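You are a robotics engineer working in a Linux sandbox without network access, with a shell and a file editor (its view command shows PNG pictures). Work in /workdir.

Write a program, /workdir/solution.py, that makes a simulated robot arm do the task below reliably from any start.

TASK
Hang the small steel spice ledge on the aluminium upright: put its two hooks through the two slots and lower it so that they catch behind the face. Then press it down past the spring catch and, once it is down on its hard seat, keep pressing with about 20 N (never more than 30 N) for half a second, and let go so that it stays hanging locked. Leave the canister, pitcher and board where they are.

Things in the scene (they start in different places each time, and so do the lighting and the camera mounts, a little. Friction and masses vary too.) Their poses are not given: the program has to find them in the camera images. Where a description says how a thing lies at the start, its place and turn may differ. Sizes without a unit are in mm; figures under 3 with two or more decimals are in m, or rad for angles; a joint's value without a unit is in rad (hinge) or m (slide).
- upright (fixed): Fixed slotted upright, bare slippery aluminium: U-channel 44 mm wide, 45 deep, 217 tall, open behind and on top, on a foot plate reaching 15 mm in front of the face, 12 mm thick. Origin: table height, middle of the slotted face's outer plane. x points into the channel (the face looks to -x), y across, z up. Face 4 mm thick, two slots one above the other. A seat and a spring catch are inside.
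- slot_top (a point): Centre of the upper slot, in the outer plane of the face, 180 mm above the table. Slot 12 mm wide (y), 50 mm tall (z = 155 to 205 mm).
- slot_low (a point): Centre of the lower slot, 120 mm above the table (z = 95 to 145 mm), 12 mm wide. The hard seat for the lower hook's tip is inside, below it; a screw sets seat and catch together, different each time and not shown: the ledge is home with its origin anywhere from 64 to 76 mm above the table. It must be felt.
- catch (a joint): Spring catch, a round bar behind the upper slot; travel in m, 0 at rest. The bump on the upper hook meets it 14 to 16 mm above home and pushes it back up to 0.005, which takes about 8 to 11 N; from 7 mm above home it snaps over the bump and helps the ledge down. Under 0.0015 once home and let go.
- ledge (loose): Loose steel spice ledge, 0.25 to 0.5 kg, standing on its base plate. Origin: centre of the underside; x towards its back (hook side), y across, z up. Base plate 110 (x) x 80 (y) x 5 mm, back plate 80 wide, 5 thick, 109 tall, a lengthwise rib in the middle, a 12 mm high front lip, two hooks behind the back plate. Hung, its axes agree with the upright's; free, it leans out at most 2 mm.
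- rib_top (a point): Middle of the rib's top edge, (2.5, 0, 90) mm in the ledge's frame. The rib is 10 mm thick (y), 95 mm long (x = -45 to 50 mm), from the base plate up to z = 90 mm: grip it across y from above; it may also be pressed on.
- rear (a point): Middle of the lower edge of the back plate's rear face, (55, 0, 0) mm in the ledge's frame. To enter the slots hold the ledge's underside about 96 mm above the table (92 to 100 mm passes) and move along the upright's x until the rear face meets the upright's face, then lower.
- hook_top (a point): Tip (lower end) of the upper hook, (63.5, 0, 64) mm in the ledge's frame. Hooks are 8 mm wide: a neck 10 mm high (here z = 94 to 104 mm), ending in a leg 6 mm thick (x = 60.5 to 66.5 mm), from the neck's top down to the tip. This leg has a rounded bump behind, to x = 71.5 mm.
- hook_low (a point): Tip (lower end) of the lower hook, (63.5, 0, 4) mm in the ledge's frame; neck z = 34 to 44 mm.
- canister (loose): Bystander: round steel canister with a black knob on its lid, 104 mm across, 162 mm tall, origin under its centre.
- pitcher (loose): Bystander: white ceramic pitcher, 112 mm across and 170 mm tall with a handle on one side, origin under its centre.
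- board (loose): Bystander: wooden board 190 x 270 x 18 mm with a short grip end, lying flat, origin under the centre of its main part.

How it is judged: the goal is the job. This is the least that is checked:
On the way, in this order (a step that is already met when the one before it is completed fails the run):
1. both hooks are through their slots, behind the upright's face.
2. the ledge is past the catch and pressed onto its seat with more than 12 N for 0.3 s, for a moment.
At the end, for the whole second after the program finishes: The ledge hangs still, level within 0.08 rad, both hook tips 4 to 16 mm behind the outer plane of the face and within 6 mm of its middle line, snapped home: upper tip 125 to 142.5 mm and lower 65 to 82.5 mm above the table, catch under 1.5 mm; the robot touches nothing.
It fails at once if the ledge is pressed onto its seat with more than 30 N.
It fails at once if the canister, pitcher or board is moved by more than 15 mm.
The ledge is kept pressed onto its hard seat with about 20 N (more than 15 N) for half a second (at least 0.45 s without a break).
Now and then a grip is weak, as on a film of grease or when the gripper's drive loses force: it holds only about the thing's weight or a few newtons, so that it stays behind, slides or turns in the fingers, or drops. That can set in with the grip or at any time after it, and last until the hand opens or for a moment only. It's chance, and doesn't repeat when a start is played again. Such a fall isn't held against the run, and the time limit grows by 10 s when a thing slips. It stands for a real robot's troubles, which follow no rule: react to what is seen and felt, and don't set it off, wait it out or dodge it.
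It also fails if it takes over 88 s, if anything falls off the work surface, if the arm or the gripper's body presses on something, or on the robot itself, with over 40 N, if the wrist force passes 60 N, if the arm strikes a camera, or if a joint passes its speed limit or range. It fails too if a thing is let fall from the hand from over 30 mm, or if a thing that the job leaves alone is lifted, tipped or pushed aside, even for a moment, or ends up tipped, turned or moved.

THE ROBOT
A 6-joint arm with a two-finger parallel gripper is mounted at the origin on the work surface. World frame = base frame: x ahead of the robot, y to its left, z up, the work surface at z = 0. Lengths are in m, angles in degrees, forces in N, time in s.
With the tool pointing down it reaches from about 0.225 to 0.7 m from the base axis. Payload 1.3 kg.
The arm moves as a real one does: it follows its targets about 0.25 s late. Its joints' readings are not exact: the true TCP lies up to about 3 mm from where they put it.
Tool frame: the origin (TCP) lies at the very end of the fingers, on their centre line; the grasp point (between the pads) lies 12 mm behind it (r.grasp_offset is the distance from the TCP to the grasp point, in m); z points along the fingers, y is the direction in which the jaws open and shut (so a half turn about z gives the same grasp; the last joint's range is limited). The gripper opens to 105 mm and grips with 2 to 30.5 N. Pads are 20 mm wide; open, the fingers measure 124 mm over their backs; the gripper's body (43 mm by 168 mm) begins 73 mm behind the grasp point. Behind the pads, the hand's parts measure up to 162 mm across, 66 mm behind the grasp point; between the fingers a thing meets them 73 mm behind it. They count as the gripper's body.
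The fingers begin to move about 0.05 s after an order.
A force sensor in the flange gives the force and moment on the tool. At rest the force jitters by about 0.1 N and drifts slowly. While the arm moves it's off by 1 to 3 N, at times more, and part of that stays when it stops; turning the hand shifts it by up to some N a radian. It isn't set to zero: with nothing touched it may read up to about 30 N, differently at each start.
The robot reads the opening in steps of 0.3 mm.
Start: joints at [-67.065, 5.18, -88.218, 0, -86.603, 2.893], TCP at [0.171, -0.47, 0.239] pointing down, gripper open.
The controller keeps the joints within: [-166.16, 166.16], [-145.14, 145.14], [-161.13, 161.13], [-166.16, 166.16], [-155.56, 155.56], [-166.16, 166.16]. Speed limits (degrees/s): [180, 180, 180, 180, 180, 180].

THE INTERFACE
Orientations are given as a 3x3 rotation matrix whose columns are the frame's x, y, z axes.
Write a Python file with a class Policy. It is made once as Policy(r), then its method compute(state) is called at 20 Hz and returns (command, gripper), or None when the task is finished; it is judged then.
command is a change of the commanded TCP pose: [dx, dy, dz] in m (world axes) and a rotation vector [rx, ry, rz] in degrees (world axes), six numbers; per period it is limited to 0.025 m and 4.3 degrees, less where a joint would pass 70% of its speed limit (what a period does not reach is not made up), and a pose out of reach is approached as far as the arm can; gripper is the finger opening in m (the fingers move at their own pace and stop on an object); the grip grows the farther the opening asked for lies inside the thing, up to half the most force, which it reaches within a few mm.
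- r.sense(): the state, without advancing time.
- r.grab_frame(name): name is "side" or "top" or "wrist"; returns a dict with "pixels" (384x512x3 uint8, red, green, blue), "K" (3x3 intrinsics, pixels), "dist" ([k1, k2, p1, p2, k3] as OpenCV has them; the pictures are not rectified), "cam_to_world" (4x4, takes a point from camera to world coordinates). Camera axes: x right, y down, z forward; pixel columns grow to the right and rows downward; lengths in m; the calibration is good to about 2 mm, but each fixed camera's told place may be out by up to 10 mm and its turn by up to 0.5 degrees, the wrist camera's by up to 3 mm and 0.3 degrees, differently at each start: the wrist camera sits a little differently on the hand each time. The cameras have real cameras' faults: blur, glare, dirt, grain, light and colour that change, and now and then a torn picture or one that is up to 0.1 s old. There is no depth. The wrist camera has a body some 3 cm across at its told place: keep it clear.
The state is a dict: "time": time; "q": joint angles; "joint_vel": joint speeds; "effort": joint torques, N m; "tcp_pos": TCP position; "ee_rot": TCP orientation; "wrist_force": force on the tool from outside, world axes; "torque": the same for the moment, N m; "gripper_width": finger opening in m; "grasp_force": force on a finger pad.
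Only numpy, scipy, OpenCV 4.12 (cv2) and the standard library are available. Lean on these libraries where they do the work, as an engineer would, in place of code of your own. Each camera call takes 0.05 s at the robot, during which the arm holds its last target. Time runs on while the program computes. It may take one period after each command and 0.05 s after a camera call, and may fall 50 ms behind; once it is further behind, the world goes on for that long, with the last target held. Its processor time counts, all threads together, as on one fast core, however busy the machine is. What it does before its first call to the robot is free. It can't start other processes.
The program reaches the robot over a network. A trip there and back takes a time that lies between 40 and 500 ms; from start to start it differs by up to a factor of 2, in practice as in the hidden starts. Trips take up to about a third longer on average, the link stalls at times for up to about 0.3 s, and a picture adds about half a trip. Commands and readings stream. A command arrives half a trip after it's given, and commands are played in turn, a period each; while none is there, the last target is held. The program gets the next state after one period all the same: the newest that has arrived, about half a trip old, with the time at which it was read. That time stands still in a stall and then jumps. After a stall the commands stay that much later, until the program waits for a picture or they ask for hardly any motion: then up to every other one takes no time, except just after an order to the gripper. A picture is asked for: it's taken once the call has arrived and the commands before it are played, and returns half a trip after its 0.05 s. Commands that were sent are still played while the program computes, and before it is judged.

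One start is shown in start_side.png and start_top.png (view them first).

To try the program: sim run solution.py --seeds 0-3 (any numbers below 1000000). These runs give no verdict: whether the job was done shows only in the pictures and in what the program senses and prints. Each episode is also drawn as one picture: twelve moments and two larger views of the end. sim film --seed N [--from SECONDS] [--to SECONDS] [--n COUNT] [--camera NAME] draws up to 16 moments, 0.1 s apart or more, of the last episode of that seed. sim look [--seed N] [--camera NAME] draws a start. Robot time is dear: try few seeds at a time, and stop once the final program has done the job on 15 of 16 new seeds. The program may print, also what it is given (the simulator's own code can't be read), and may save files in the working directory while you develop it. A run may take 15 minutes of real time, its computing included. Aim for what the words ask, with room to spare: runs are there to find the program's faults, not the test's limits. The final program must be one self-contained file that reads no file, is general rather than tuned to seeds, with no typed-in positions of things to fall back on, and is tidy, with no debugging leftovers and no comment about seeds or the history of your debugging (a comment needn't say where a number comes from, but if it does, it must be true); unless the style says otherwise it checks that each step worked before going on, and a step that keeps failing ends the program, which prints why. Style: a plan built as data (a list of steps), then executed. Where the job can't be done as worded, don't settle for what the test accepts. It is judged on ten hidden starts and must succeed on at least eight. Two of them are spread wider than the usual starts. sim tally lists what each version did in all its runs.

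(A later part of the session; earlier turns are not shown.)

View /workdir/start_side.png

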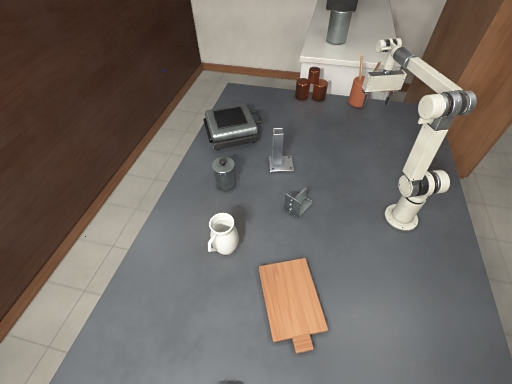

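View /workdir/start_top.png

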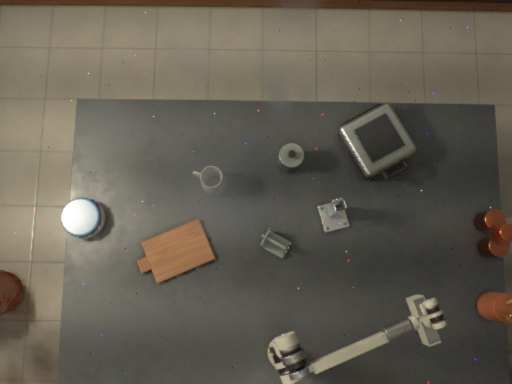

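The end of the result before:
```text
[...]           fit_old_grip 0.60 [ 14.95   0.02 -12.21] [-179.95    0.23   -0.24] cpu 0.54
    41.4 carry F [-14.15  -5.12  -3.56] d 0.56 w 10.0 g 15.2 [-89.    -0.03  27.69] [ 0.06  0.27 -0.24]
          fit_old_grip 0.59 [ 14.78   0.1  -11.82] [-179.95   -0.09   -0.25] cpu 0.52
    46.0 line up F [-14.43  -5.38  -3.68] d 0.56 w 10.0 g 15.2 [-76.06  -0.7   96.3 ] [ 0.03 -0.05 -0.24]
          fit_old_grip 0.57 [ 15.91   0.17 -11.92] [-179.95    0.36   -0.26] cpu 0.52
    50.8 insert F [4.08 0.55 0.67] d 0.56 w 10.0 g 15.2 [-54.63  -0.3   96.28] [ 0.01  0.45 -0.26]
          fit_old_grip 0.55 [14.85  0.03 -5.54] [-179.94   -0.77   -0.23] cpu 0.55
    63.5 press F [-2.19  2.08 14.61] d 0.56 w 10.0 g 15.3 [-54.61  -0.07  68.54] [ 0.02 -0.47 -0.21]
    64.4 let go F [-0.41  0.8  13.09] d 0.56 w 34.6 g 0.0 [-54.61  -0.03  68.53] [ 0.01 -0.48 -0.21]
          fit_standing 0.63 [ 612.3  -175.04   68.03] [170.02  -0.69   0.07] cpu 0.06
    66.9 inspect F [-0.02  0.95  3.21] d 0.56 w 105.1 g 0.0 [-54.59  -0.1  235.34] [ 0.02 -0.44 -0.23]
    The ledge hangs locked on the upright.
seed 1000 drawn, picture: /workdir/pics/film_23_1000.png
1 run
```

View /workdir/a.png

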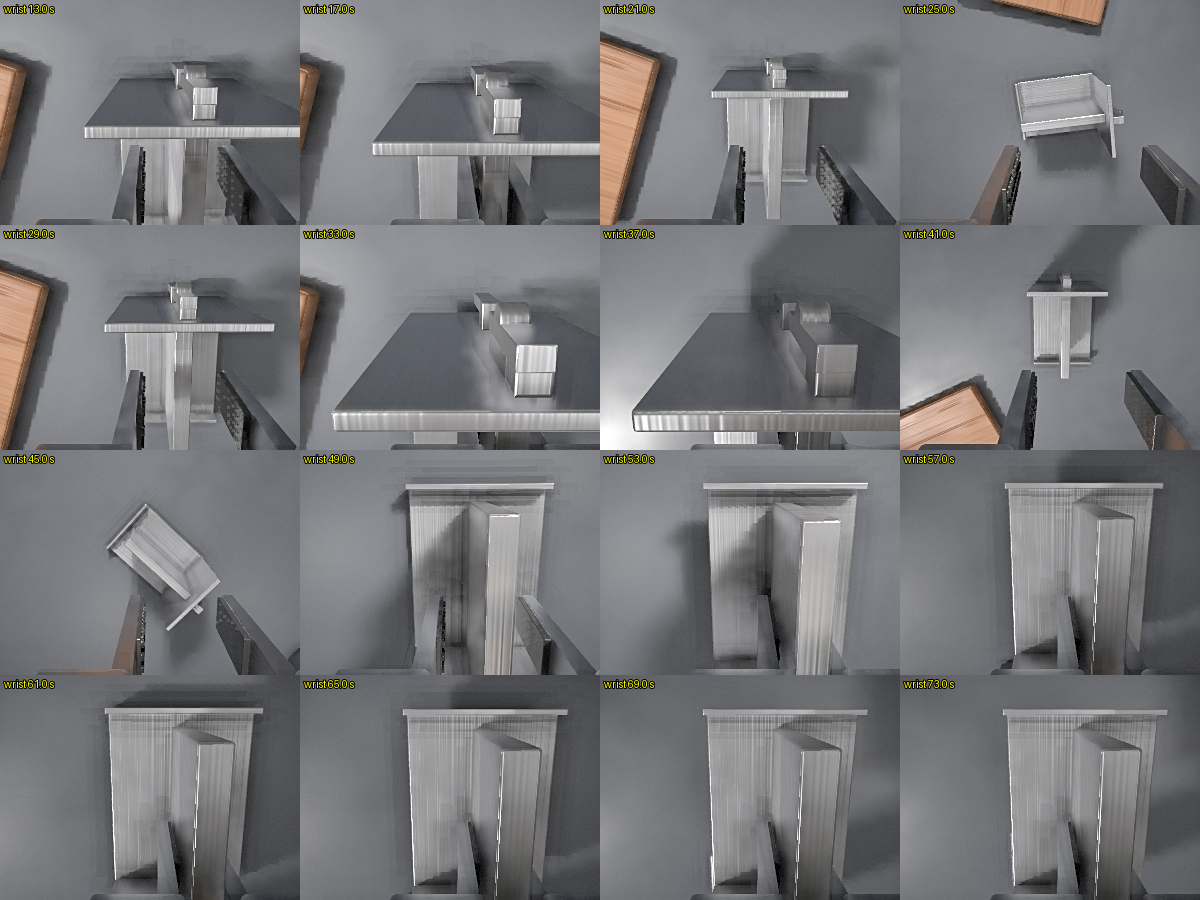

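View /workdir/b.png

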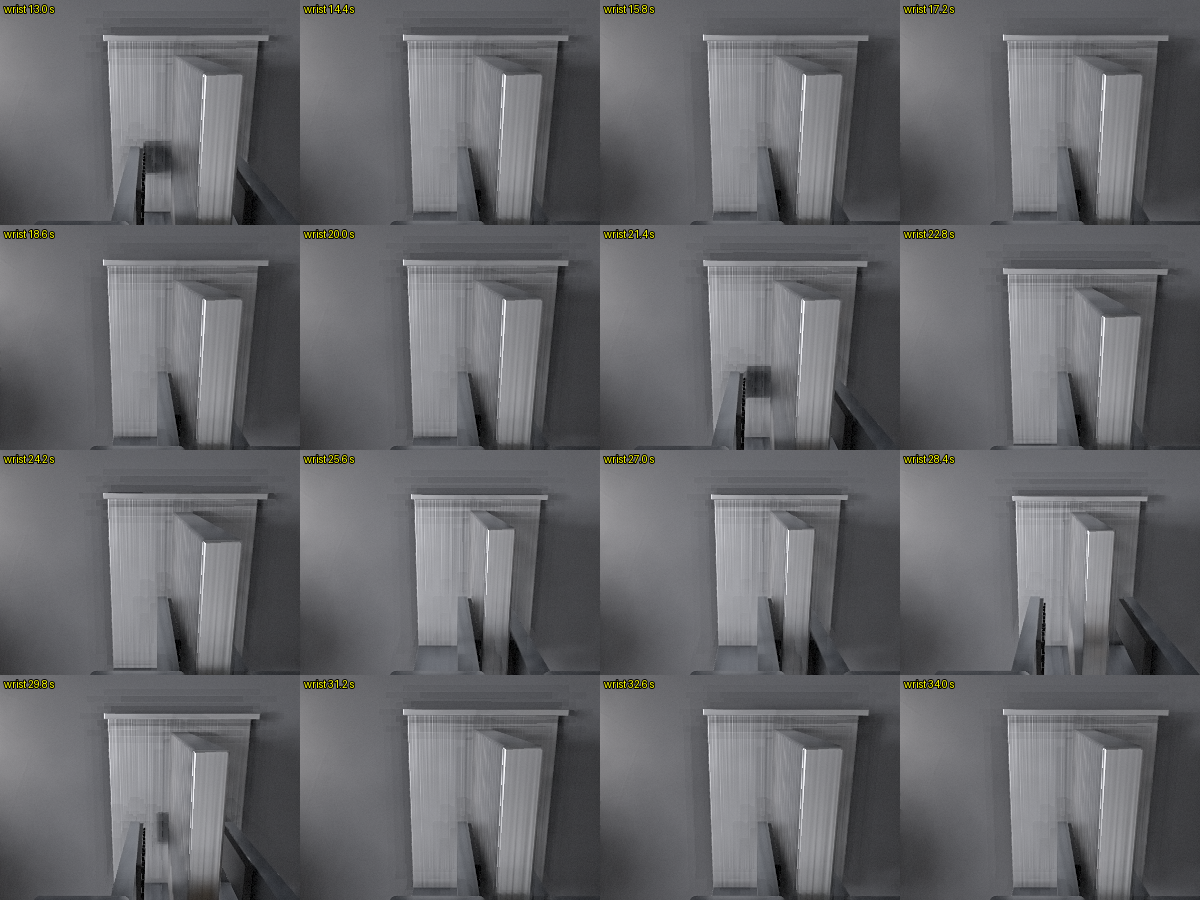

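```bash
cd /workdir; (cat solution.py dev/wrap.py; echo "del PLAN[7:]") > dev/short.py; sim run dev/short.py --seeds 1002 | tee o.txt; python3 dev/show.py $(grep -o 'data/r.*pkl' o.txt); cp m.png a.png; python3 dev/show.py data/r298727.pkl; python3 -c "
import cv2,numpy as np
cv2.imwrite('m.png',np.vstack([cv2.imread('a.png')[384:768],cv2.imread('m.png')[384:1536]]))"
```

View /workdir/m.png

```text
seed 1002: ran (22.08 s, 1.85 s of it while the program computed)
  peaks (forces smoothed over 0.04 s; joint_speed as a share of its limit): {'wrist_N': 4.23, 'joint_speed': 0.29}
  printed:
    0.0 survey F [-0.39 -1.26  4.14] d 0.00 w 105.1 g 0.0 
          fit_standing 0.78 [ 581.66 -291.46   -1.33] [175.87  -0.12  -0.02] cpu 0.19
          fit_standing 0.77 [ 581.97 -291.48   -0.91] [175.86  -0.07  -0.02] cpu 0.19
    4.8 measure upright F [-0.92  3.36  3.82] d 0.57 w 105.1 g 0.0 
          fit_standing 0.77 [638.13  41.29   1.13] [155.12   0.12   0.03] cpu 0.25
    7.8 measure ledge F [-0.45  1.96  3.52] d 0.58 w 105.1 g 0.0 
    data/r296322.pkl
    12.8 reach down F [ 0.6  -0.29  0.84] d 0.58 w 40.1 g 0.0 [ -32.   -336.06    1.72] [-20.74   0.05  -0.01]
          fit_new_grip 0.70 [ 14.33  -0.23 -10.98] [-179.96   -0.06   -0.14] cpu 0.35
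    13.7 close F [ 0.47 -0.19  0.8 ] d 0.58 w 10.0 g 15.2 [ -32.14 -335.71    1.52] [-20.7   -0.02  -0.13]
          fit_old_grip 0.71 [ 14.41  -0.14 -10.76] [-179.94    0.23   -0.15] cpu 0.03
    15.9 lift F [-0.03 -0.15 -4.23] d 0.58 w 10.0 g 15.2 [ -32.17 -335.8    29.64] [-20.7    0.26  -0.15]
          fit_old_grip 0.81 [ 14.75  -0.21 -10.98] [-179.94    0.45   -0.14] cpu 0.03
    20.7 carry F [ 0.52  1.65 -4.12] d 0.58 w 10.0 g 15.2 [-88.74   0.21  29.48] [ 0.06  0.49 -0.14]
    The ledge hangs locked on the upright.
seed 1002 drawn, picture: /workdir/pics/film_24_1002.png
1 run
```

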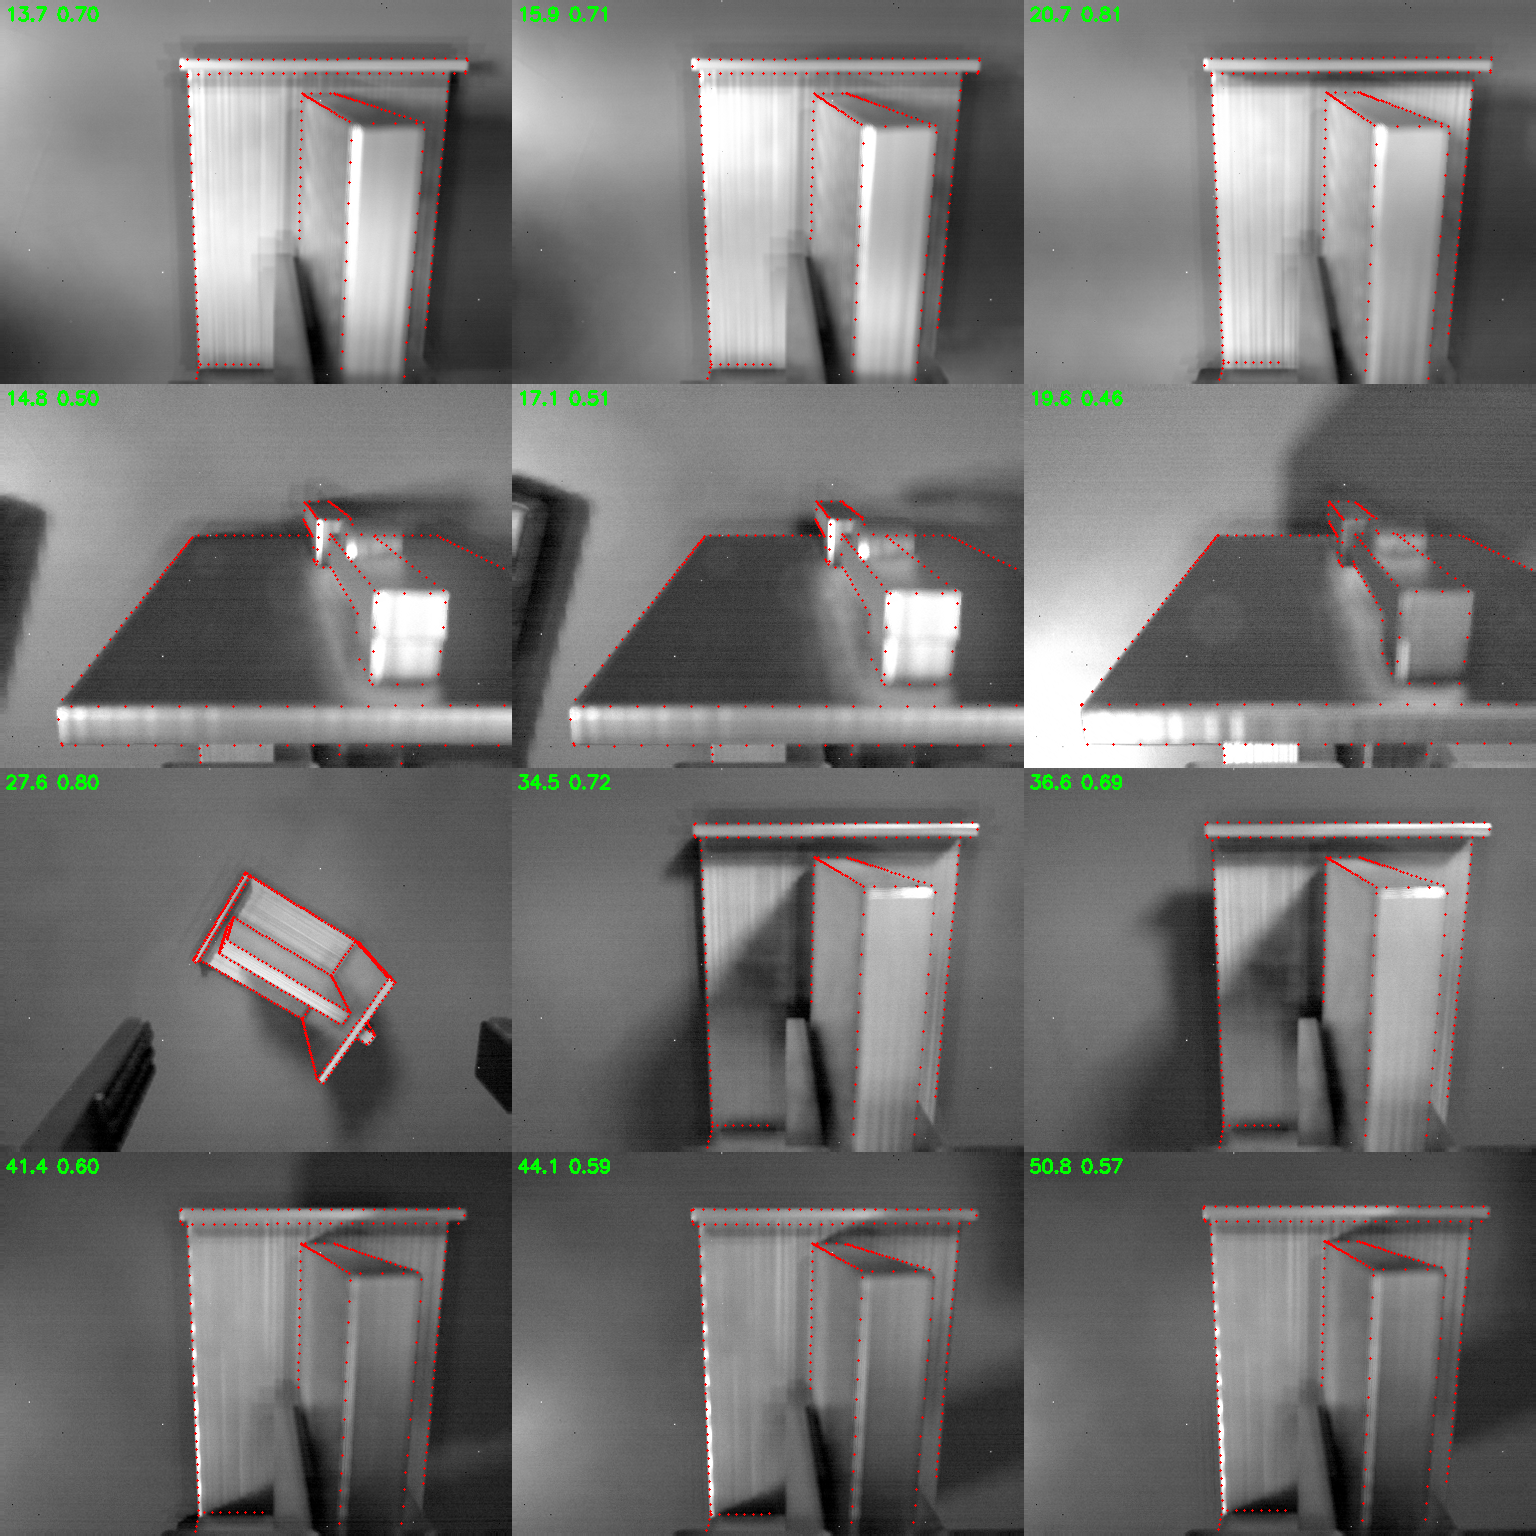

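```bash
cd /workdir; cat > dev/jit.py <<'E'
import sys;sys.path.insert(0,'.')
from solution import *
import pickle,glob,time
from multiprocessing import Pool
cv2.setNumThreads(0)
np.set_printoptions(precision=1,suppress=True,linewidth=170)
def one(n):
  L=pickle.load(open(n,'rb'));rng=np.random.default_rng(0);out=[];last=None
  for k,name,up,s,T,st,held in L['fits']:
    if name not in('fit_new_grip','fit_old_grip') or s<.5: continue
    tool=np.eye(4);tool[:3,:3]=st['ee_rot'];tool[:3,3]=st['tcp_pos'];v=WristView(L['frames'][k][1],tool,st['gripper_width'])
    for _ in range(10 if name=='fit_new_grip' else 2):
        t=time.process_time()
        if name=='fit_new_grip': s2,T2=fit_new_grip(v,T@pose(*rng.uniform(-.0035,.0035,3)))
        else: s2,T2=fit_old_grip(v,nudged(T,rng.uniform(-1,1,6)*(.0007,.0005,.0015,0,.008,0),np.zeros(3)))
        D=np.linalg.inv(T)@T2;out.append((n,name,st['time'],s,s2,np.r_[D[:3,3]*1e3,lean_of(D)],time.process_time()-t))
  return out
R=sum(Pool(4).map(one,sorted(glob.glob('data/r*.pkl'))),[])
for name in('fit_new_grip','fit_old_grip'):
    r=[x for x in R if x[1]==name];bad=[x for x in r if np.linalg.norm(x[5][:3])>2.3 or abs(x[5][3])>1.3]
    print(name,len(bad),'of',len(r),'std',np.std([x[5] for x in r],0),'cpu %.2f'%np.mean([x[6] for x in r]))
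    for x in bad[:25]: print('  ',x[0],'%.1f %.2f %.2f'%x[2:5],x[5])
E
OMP_NUM_THREADS=1 python3 dev/jit.py
```

```text
fit_new_grip 13 of 250 std [0.5 0.  0.2 0.4] cpu 0.33
   data/r294477.pkl 32.8 0.67 0.69 [-3.7 -0.  -0.1  0.6]
   data/r294477.pkl 32.8 0.67 0.69 [-3.7 -0.  -0.1  0.6]
   data/r294477.pkl 32.8 0.67 0.69 [-3.7 -0.  -0.1  0.6]
   data/r296322.pkl 13.7 0.70 0.73 [-0.1  0.   0.3  1.8]
   data/r296322.pkl 13.7 0.70 0.73 [-0.1  0.   0.3  1.8]
   data/r296322.pkl 13.7 0.70 0.73 [-0.1  0.   0.3  1.8]
   data/r296322.pkl 13.7 0.70 0.69 [-3.8  0.  -0.2 -0.2]
   data/r296322.pkl 13.7 0.70 0.73 [-0.1  0.   0.3  1.8]
   data/r296322.pkl 13.7 0.70 0.73 [-0.1  0.   0.3  1.8]
   data/r296322.pkl 13.7 0.70 0.73 [-0.1  0.   0.3  1.8]
   data/r296322.pkl 13.7 0.70 0.73 [-0.1  0.   0.3  1.8]
   data/r296322.pkl 13.7 0.70 0.73 [-0.1  0.   0.3  1.8]
   data/r319861.pkl 47.6 0.83 0.86 [-0.8 -0.  -0.6 -2. ]
fit_old_grip 1 of 176 std [0.1 0.1 0.2 0.2] cpu 0.12
   data/r319861.pkl 49.6 0.84 0.85 [-0.7 -0.  -0.3 -1.3]
```

```bash
cd /workdir; PYTHONPATH=dev python3 - <<'E'
from ed import *
rep("FINGER = Shape([(-13, 13, -7, 7, -80, 1)], 50)\n","FINGER = Shape([(-13, 13, -7, 7, -80, 1)], 50)\nPALM = Shape([(-26, 26, -84, 84, -130, -77)], 50)\n")
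rep("""        self.occluders = [(FINGER, tool @ pose(y=side * (opening / 2 + 5 * MM))) for side in (-1, 1)]
""","""        self.occluders = [(FINGER, tool @ pose(y=side * (opening / 2 + 5 * MM))) for side in (-1, 1)]
        self.occluders.append((PALM, tool))
""")
rep("in which the fingers hide what lies behind them","in which the hand hides what lies behind it")
rep("    def search(self",'''    def contrast(self, shape, T):
        """Strength of the matched edges, which tells them from the faint edges of shadows."""
        _, uv, normal, weight = self.edges(shape, T)
        gradient, noise, _ = self.field(1.0)
        across = np.abs((gradient[tuple(np.rint(uv).astype(int).T[::-1])] * np.conj(normal)).real)
        return weight @ (across / (across + 20 * noise)) / (weight.sum() + 1e-9)

    def search(self''')
rep('''    return best_of([view.refine(LEDGE, T, spread, (14, 10, 7, 5, 4)) for T in guesses[:5]])''',
'''    fits = [view.refine(LEDGE, T, spread, (14, 10, 7, 5, 4)) for T in guesses[:8]]
    return max(fits, key=lambda fit: fit[0] + 2 * view.contrast(LEDGE, fit[1]))''')
rep("    return aslant if aslant[0] > score + 0.04 else (score, T)","    propped = aslant[0] > score + 0.06 and abs(lean_of(aslant[1]) - lean_of(T)) > 2.2\n    return aslant if propped else (score, T)")
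rep('''        best = best_of([best, fit_close(view, expected, offsets, 4.0, spread)])
''','''        moved = fit_close(view, expected, offsets, 4.0, spread)
        if moved[0] > best[0] + 0.05:
            return moved
''')
rep("near, heights = np.arange(-6, 6.1, 1.5), (-3, 0, 3)\n    score, T = fit_close(view, expected, (near, near,","near, heights = np.arange(-6, 6.1, 0.75), (-3, 0, 3)\n    score, T = fit_close(view, expected, (near, near[::2],")
rep("(near, [0], heights,","(near[::2], [0], heights,")
rep('''        if self.backwards or not (seen and self.see_held(new=True)):''','''        turned_round = self.backwards and abs(twist(arm.target)) > 40
        if turned_round or not (seen and self.see_held(new=True)):''')
save()
E
OMP_NUM_THREADS=1 python3 dev/jit.py
```

```text
fit_new_grip 8 of 250 std [0.5 0.  0.2 0.3] cpu 0.56
   data/r294477.pkl 32.8 0.67 0.71 [-3.7 -0.  -0.1  0.7]
   data/r294477.pkl 32.8 0.67 0.71 [-3.7 -0.  -0.   0.6]
   data/r294477.pkl 32.8 0.67 0.71 [-3.7 -0.  -0.1  0.7]
   data/r294477.pkl 32.8 0.67 0.71 [-3.7 -0.  -0.1  0.7]
   data/r294477.pkl 32.8 0.67 0.71 [-3.7 -0.  -0.1  0.7]
   data/r319861.pkl 47.6 0.83 0.87 [-1.  -0.1 -0.7 -2.8]
   data/r319861.pkl 47.6 0.83 0.87 [-1.  -0.1 -0.7 -2.8]
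   data/r319861.pkl 47.6 0.83 0.87 [-0.9 -0.1 -0.6 -2.8]
fit_old_grip 2 of 176 std [0.1 0.1 0.2 0.2] cpu 0.14
   data/r319861.pkl 49.6 0.84 0.86 [-0.8 -0.  -0.3 -1.4]
   data/r319861.pkl 51.3 0.83 0.86 [-0.6 -0.1 -0.2 -1.3]
```

```bash
cd /workdir; python3 - <<'E'
import pickle,sys
sys.path.insert(0,'.')
from solution import *
I=[]
for n,t in(('data/r294477.pkl',32.8),('data/r319861.pkl',47.6)):
  L=pickle.load(open(n,'rb'))
  k,name,up,s,T,st,held=min(L['fits'],key=lambda f:abs(f[5]['time']-t))
  tool=np.eye(4);tool[:3,:3]=st['ee_rot'];tool[:3,3]=st['tcp_pos'];v=WristView(L['frames'][k][1],tool,st['gripper_width'])
  for X in (T,fit_close(v,nudged(T,np.array([-.0037,0,0,0,-.01,0]) if t<40 else np.array([-.001,0,-.0007,0,.049,0]),np.zeros(3)),[[0]]*4,2.5,(5,3,3,.2,.4,.4))[1]):
    print(v.score(LEDGE,X),v.contrast(LEDGE,X),v.field(1.0)[1])
    im=cv2.cvtColor(cv2.resize(np.clip(v.grey,0,255).astype(np.uint8)[:250,140:],None,fx=2,fy=2),8)
    for p in v.edges(LEDGE,X)[1][::2]: cv2.circle(im,tuple(np.rint((p-(140,0))*2+.5).astype(int)),1,(0,0,255),-1)
    I.append(im)
cv2.imwrite('m.png',np.vstack([np.hstack(I[:2]),np.hstack(I[2:])]))
E
```

View /workdir/m.png

```text
0.6840215884297242 0.3852539208486754 5.481381893157959
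0.7046695131961076 0.39289693220470123 5.481381893157959
0.8378474159927634 0.5646158165083479 3.6729371547698975
0.8298253252059915 0.5556128631188981 3.6729371547698975
```

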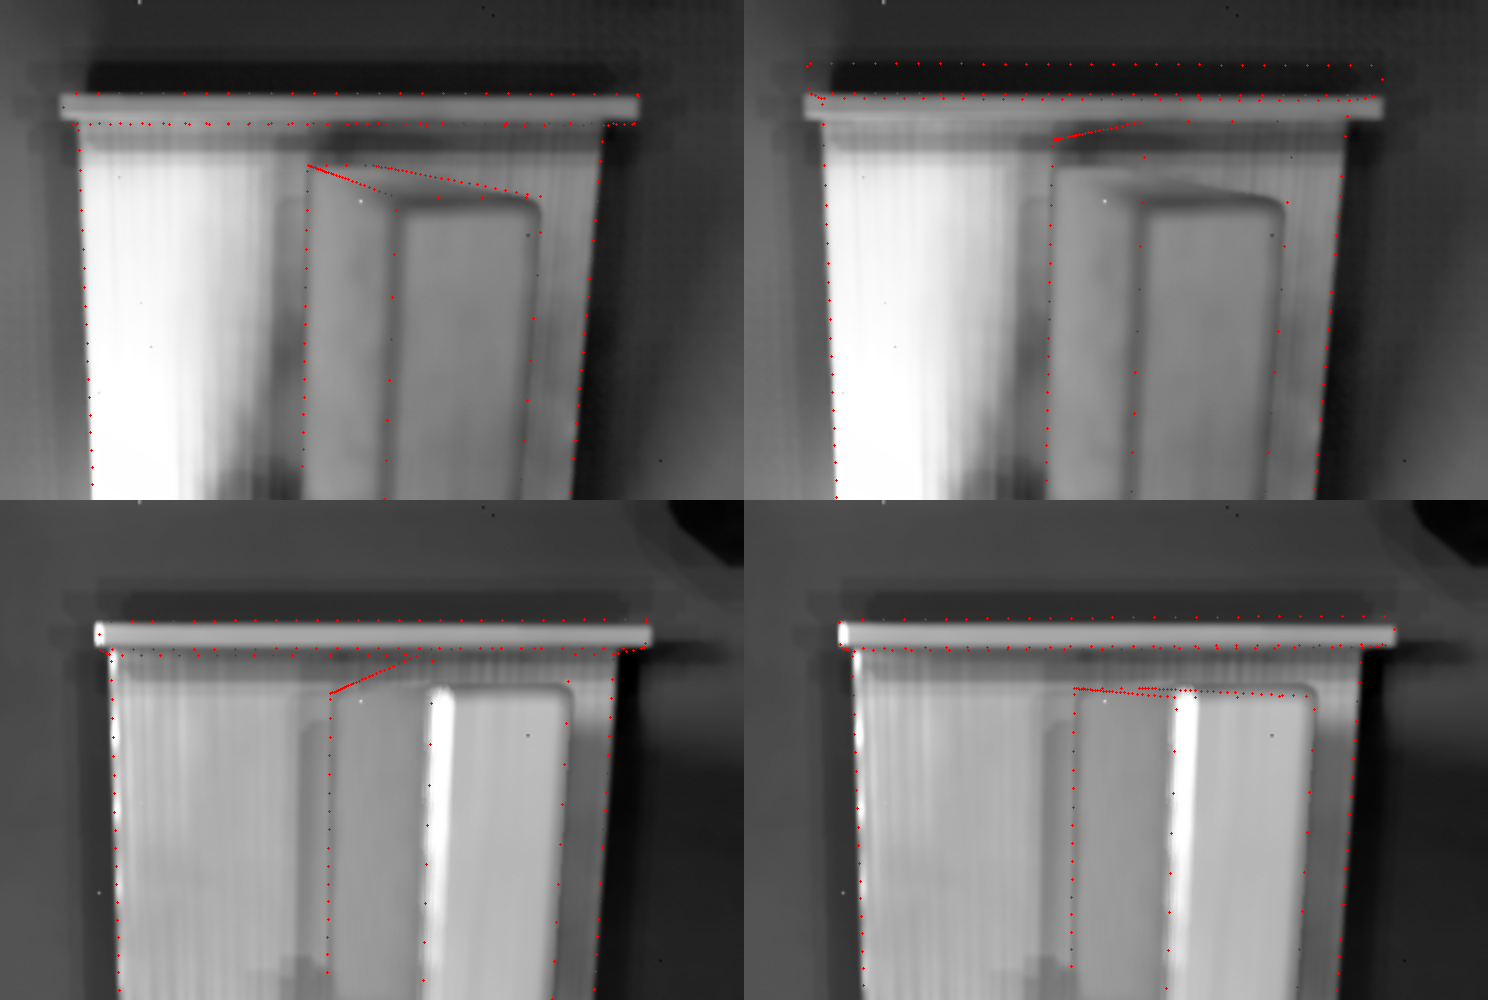

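```bash
cd /workdir; PYTHONPATH=dev python3 - <<'E'
from ed import *
between("    def contrast(self","    def search(self","")
rep("def fit_close(",'''def lip_in_shadow(view, T):
    """Whether a fit has taken one of the dark bands beside the lip for the lip itself."""
    def grey(x):
        line = np.array([(x, y, 17) for y in range(-32, 33, 4)]) * MM
        return ndimage.map_coordinates(view.grey, view.project(apply(T, line)).T[::-1], order=1).mean()
    return grey(-53) < 0.45 * (grey(-57) + grey(-49))


def fit_close(''')
rep("fit[0] + 2 * view.contrast(LEDGE, fit[1]))","fit[0] - 0.15 * lip_in_shadow(view, fit[1]))")
save()
E
OMP_NUM_THREADS=1 python3 dev/jit.py
```

```text
fit_new_grip 3 of 250 std [0.1 0.  0.2 0.3] cpu 0.50
   data/r319861.pkl 47.6 0.83 0.87 [-0.9 -0.1 -0.7 -2.8]
   data/r319861.pkl 47.6 0.83 0.87 [-1.  -0.1 -0.7 -2.8]
   data/r319861.pkl 47.6 0.83 0.87 [-1.  -0.1 -0.7 -2.8]
fit_old_grip 2 of 176 std [0.1 0.1 0.2 0.2] cpu 0.13
   data/r319861.pkl 49.6 0.84 0.86 [-0.8 -0.  -0.3 -1.4]
   data/r319861.pkl 51.3 0.83 0.86 [-0.6 -0.1 -0.2 -1.3]
```

```bash
cd /workdir; PYTHONPATH=dev python3 - <<'E'
from ed import *
rep("    def check_grip(self):","    def check_grip(self, shift=4 * MM, turn=1.8):")
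rep("< 4 * MM and abs(lean_of(change)) < 1.8:","< shift and abs(lean_of(change)) < turn:")
rep('''CARRY_Z), speed=0.06)
        yield from self.check_grip()''','''CARRY_Z), speed=0.06)
        yield from self.check_grip(shift=5 * MM, turn=4)''')
rep("The ledge is carried low, round the other things, to the front of the upright.\nThe face and the seat are found by force. The steps","The ledge is carried to the front of the upright: low and round the other things,\nor over them where there is no room. The face and the seat are found by force.\nThe steps")
save()
E
md5sum solution.py; sim run solution.py --seeds 2000-2003; sim run solution.py --seeds 2004-2007
```

```text
2c7a666419f79889554fc7e9eb402ea4  solution.py
seed 2000: ran (69.81 s, 11.12 s of it while the program computed)
  peaks (forces smoothed over 0.04 s; joint_speed as a share of its limit): {'wrist_N': 15.47, 'joint_speed': 0.42}
  printed:
    'carry' failed: the ledge is not seen in the hand; going on with 'set down'.
    'measure ledge' failed: the ledge is not seen standing under the hand; going on with 'survey'.
    'measure ledge' failed: the ledge is not seen standing under the hand; going on with 'survey'.
    Giving up at 'measure ledge': the ledge is not seen standing under the hand.
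seed 2001: ran (54.34 s, 3.23 s of it while the program computed)
  peaks (forces smoothed over 0.04 s; joint_speed as a share of its limit): {'wrist_N': 12.53, 'joint_speed': 0.44}
  printed:
    'carry' failed: the hand met something; going on with 'set down'.
    The ledge hangs locked on the upright.
seed 2002: ran (42.33 s, 2.18 s of it while the program computed)
  peaks (forces smoothed over 0.04 s; joint_speed as a share of its limit): {'wrist_N': 15.85, 'joint_speed': 0.34}
  printed:
    The ledge hangs locked on the upright.
seed 2003: ran (58.16 s, 3.82 s of it while the program computed)
  peaks (forces smoothed over 0.04 s; joint_speed as a share of its limit): {'wrist_N': 17.77, 'joint_speed': 0.44}
  printed:
    'carry' failed: the ledge is held backwards or aslant, and needs a new grip; going on with 'set down'.
    The ledge hangs locked on the upright.
seed 2000 drawn, picture: /workdir/pics/film_28_2000.png
seed 2001 drawn, picture: /workdir/pics/film_28_2001.png
seed 2002 drawn, picture: /workdir/pics/film_28_2002.png
seed 2003 drawn, picture: /workdir/pics/film_28_2003.png
4 run
seed 2004: ran (53.03 s, 3.89 s of it while the program computed)
  peaks (forces smoothed over 0.04 s; joint_speed as a share of its limit): {'wrist_N': 15.14, 'joint_speed': 0.43}
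  printed:
    'lift' failed: the ledge has slipped in the fingers; going on with 'set down'.
    The ledge hangs locked on the upright.
seed 2005: ran (46.88 s, 2.09 s of it while the program computed)
  peaks (forces smoothed over 0.04 s; joint_speed as a share of its limit): {'wrist_N': 15.02, 'joint_speed': 0.31}
  printed:
    The ledge hangs locked on the upright.
seed 2006: stopped at 88.00 s: out of time (88.0 s, 19.82 s of it while the program computed)
  peaks (forces smoothed over 0.04 s; joint_speed as a share of its limit): {'wrist_N': 3.75, 'joint_speed': 0.44}
  printed:
    'line up' failed: the ledge is not seen in the hand; going on with 'set down'.
    'line up' failed: the ledge is not seen in the hand; going on with 'set down'.
    'line up' failed: the ledge is not seen in the hand; going on with 'set down'.
seed 2007: ran (47.86 s, 2.14 s of it while the program computed)
  peaks (forces smoothed over 0.04 s; joint_speed as a share of its limit): {'wrist_N': 13.6, 'joint_speed': 0.48}
  printed:
    The ledge hangs locked on the upright.
seed 2004 drawn, picture: /workdir/pics/film_32_2004.png
seed 2005 drawn, picture: /workdir/pics/film_32_2005.png
seed 2006 drawn, picture: /workdir/pics/film_32_2006.png
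seed 2007 drawn, picture: /workdir/pics/film_32_2007.png
4 run
```

```bash
cd /workdir; p=$(sim film --seed 2000 --from 15 --to 30 --n 12 --camera wrist | cut -d' ' -f2); cp $p a.png; p=$(sim film --seed 2001 --from 16 --to 22 --n 8 --camera wrist | cut -d' ' -f2); cp $p b.png
(cat solution.py dev/wrap.py; echo "del PLAN[8:]; PLAN[7]=PLAN[7]._replace(tries=1)") > dev/short.py; sim run dev/short.py --seeds 2006 | tee o.txt; python3 dev/show.py $(grep -o 'data/r.*pkl' o.txt)
```

View /workdir/pics/film_28_2000.png

View /workdir/a.png

View /workdir/b.png

View /workdir/m.png

```text
seed 2006: ran (27.95 s, 5.62 s of it while the program computed)
  peaks (forces smoothed over 0.04 s; joint_speed as a share of its limit): {'wrist_N': 3.73, 'joint_speed': 0.44}
  printed:
    0.0 survey F [ 1.13 -3.97 -5.04] d 0.00 w 105.1 g 0.0 
          fit_standing 0.60 [ 558.01 -165.22   -5.07] [175.03  -0.14  -0.09] cpu 0.16
          fit_standing 0.61 [ 558.08 -165.22   -4.91] [175.01  -0.08  -0.1 ] cpu 0.16
    4.8 measure upright F [-1.63 -4.48 -4.55] d 0.55 w 105.1 g 0.0 
          fit_standing 0.63 [576.57 127.15  -1.  ] [126.98   0.02  -0.19] cpu 0.25
          fit_standing 0.63 [576.47 127.31  -1.17] [127.    -0.02  -0.2 ] cpu 0.25
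          fit_standing 0.63 [576.55 127.21  -1.13] [127.     0.01  -0.19] cpu 0.71
    8.3 measure ledge F [ 0.54 -4.34 -5.56] d 0.55 w 105.1 g 0.0 
    data/r325527.pkl
    13.9 reach down F [0.47 0.12 0.1 ] d 0.55 w 40.1 g 0.0 [   7.28 -293.35    5.5 ] [-48.02   0.04  -0.02]
          fit_new_grip 0.48 [ 14.11   1.78 -12.45] [179.96   0.23  -0.11] cpu 0.49
    14.8 close F [0.19 0.16 0.4 ] d 0.55 w 10.0 g 15.2 [   5.88 -294.53    3.77] [-48.08   0.26  -0.15]
          fit_old_grip 0.48 [ 14.34   1.83 -12.25] [179.96   0.52  -0.14] cpu 0.58
    17.2 lift F [ 0.51 -0.26 -4.5 ] d 0.56 w 10.0 g 15.2 [   5.85 -294.32   31.99] [-48.07   0.55  -0.13]
          fit_old_grip 0.43 [ 14.41   1.53 -13.25] [179.95   0.31  -0.12] cpu 0.56
    22.3 carry F [-4.24 -1.09 -3.95] d 0.56 w 10.0 g 15.2 [-88.44  -1.52  31.05] [-0.05  0.35 -0.13]
          fit_old_grip 0.33 [ 14.71   1.5  -13.43] [179.95   0.6   -0.13] cpu 0.58
          fit_old_grip 0.34 [ 14.83   1.54 -13.46] [179.96   0.72  -0.12] cpu 0.60
    25.9 line up F [-4.71 -1.67 -3.7 ] d 0.56 w 10.0 g 15.2 [-88.34  -0.12  96.69] [-0.    0.35 -0.13]
    Giving up at 'line up': the ledge is not seen in the hand.
seed 2006 drawn, picture: /workdir/pics/film_33_2006.png
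1 run
```

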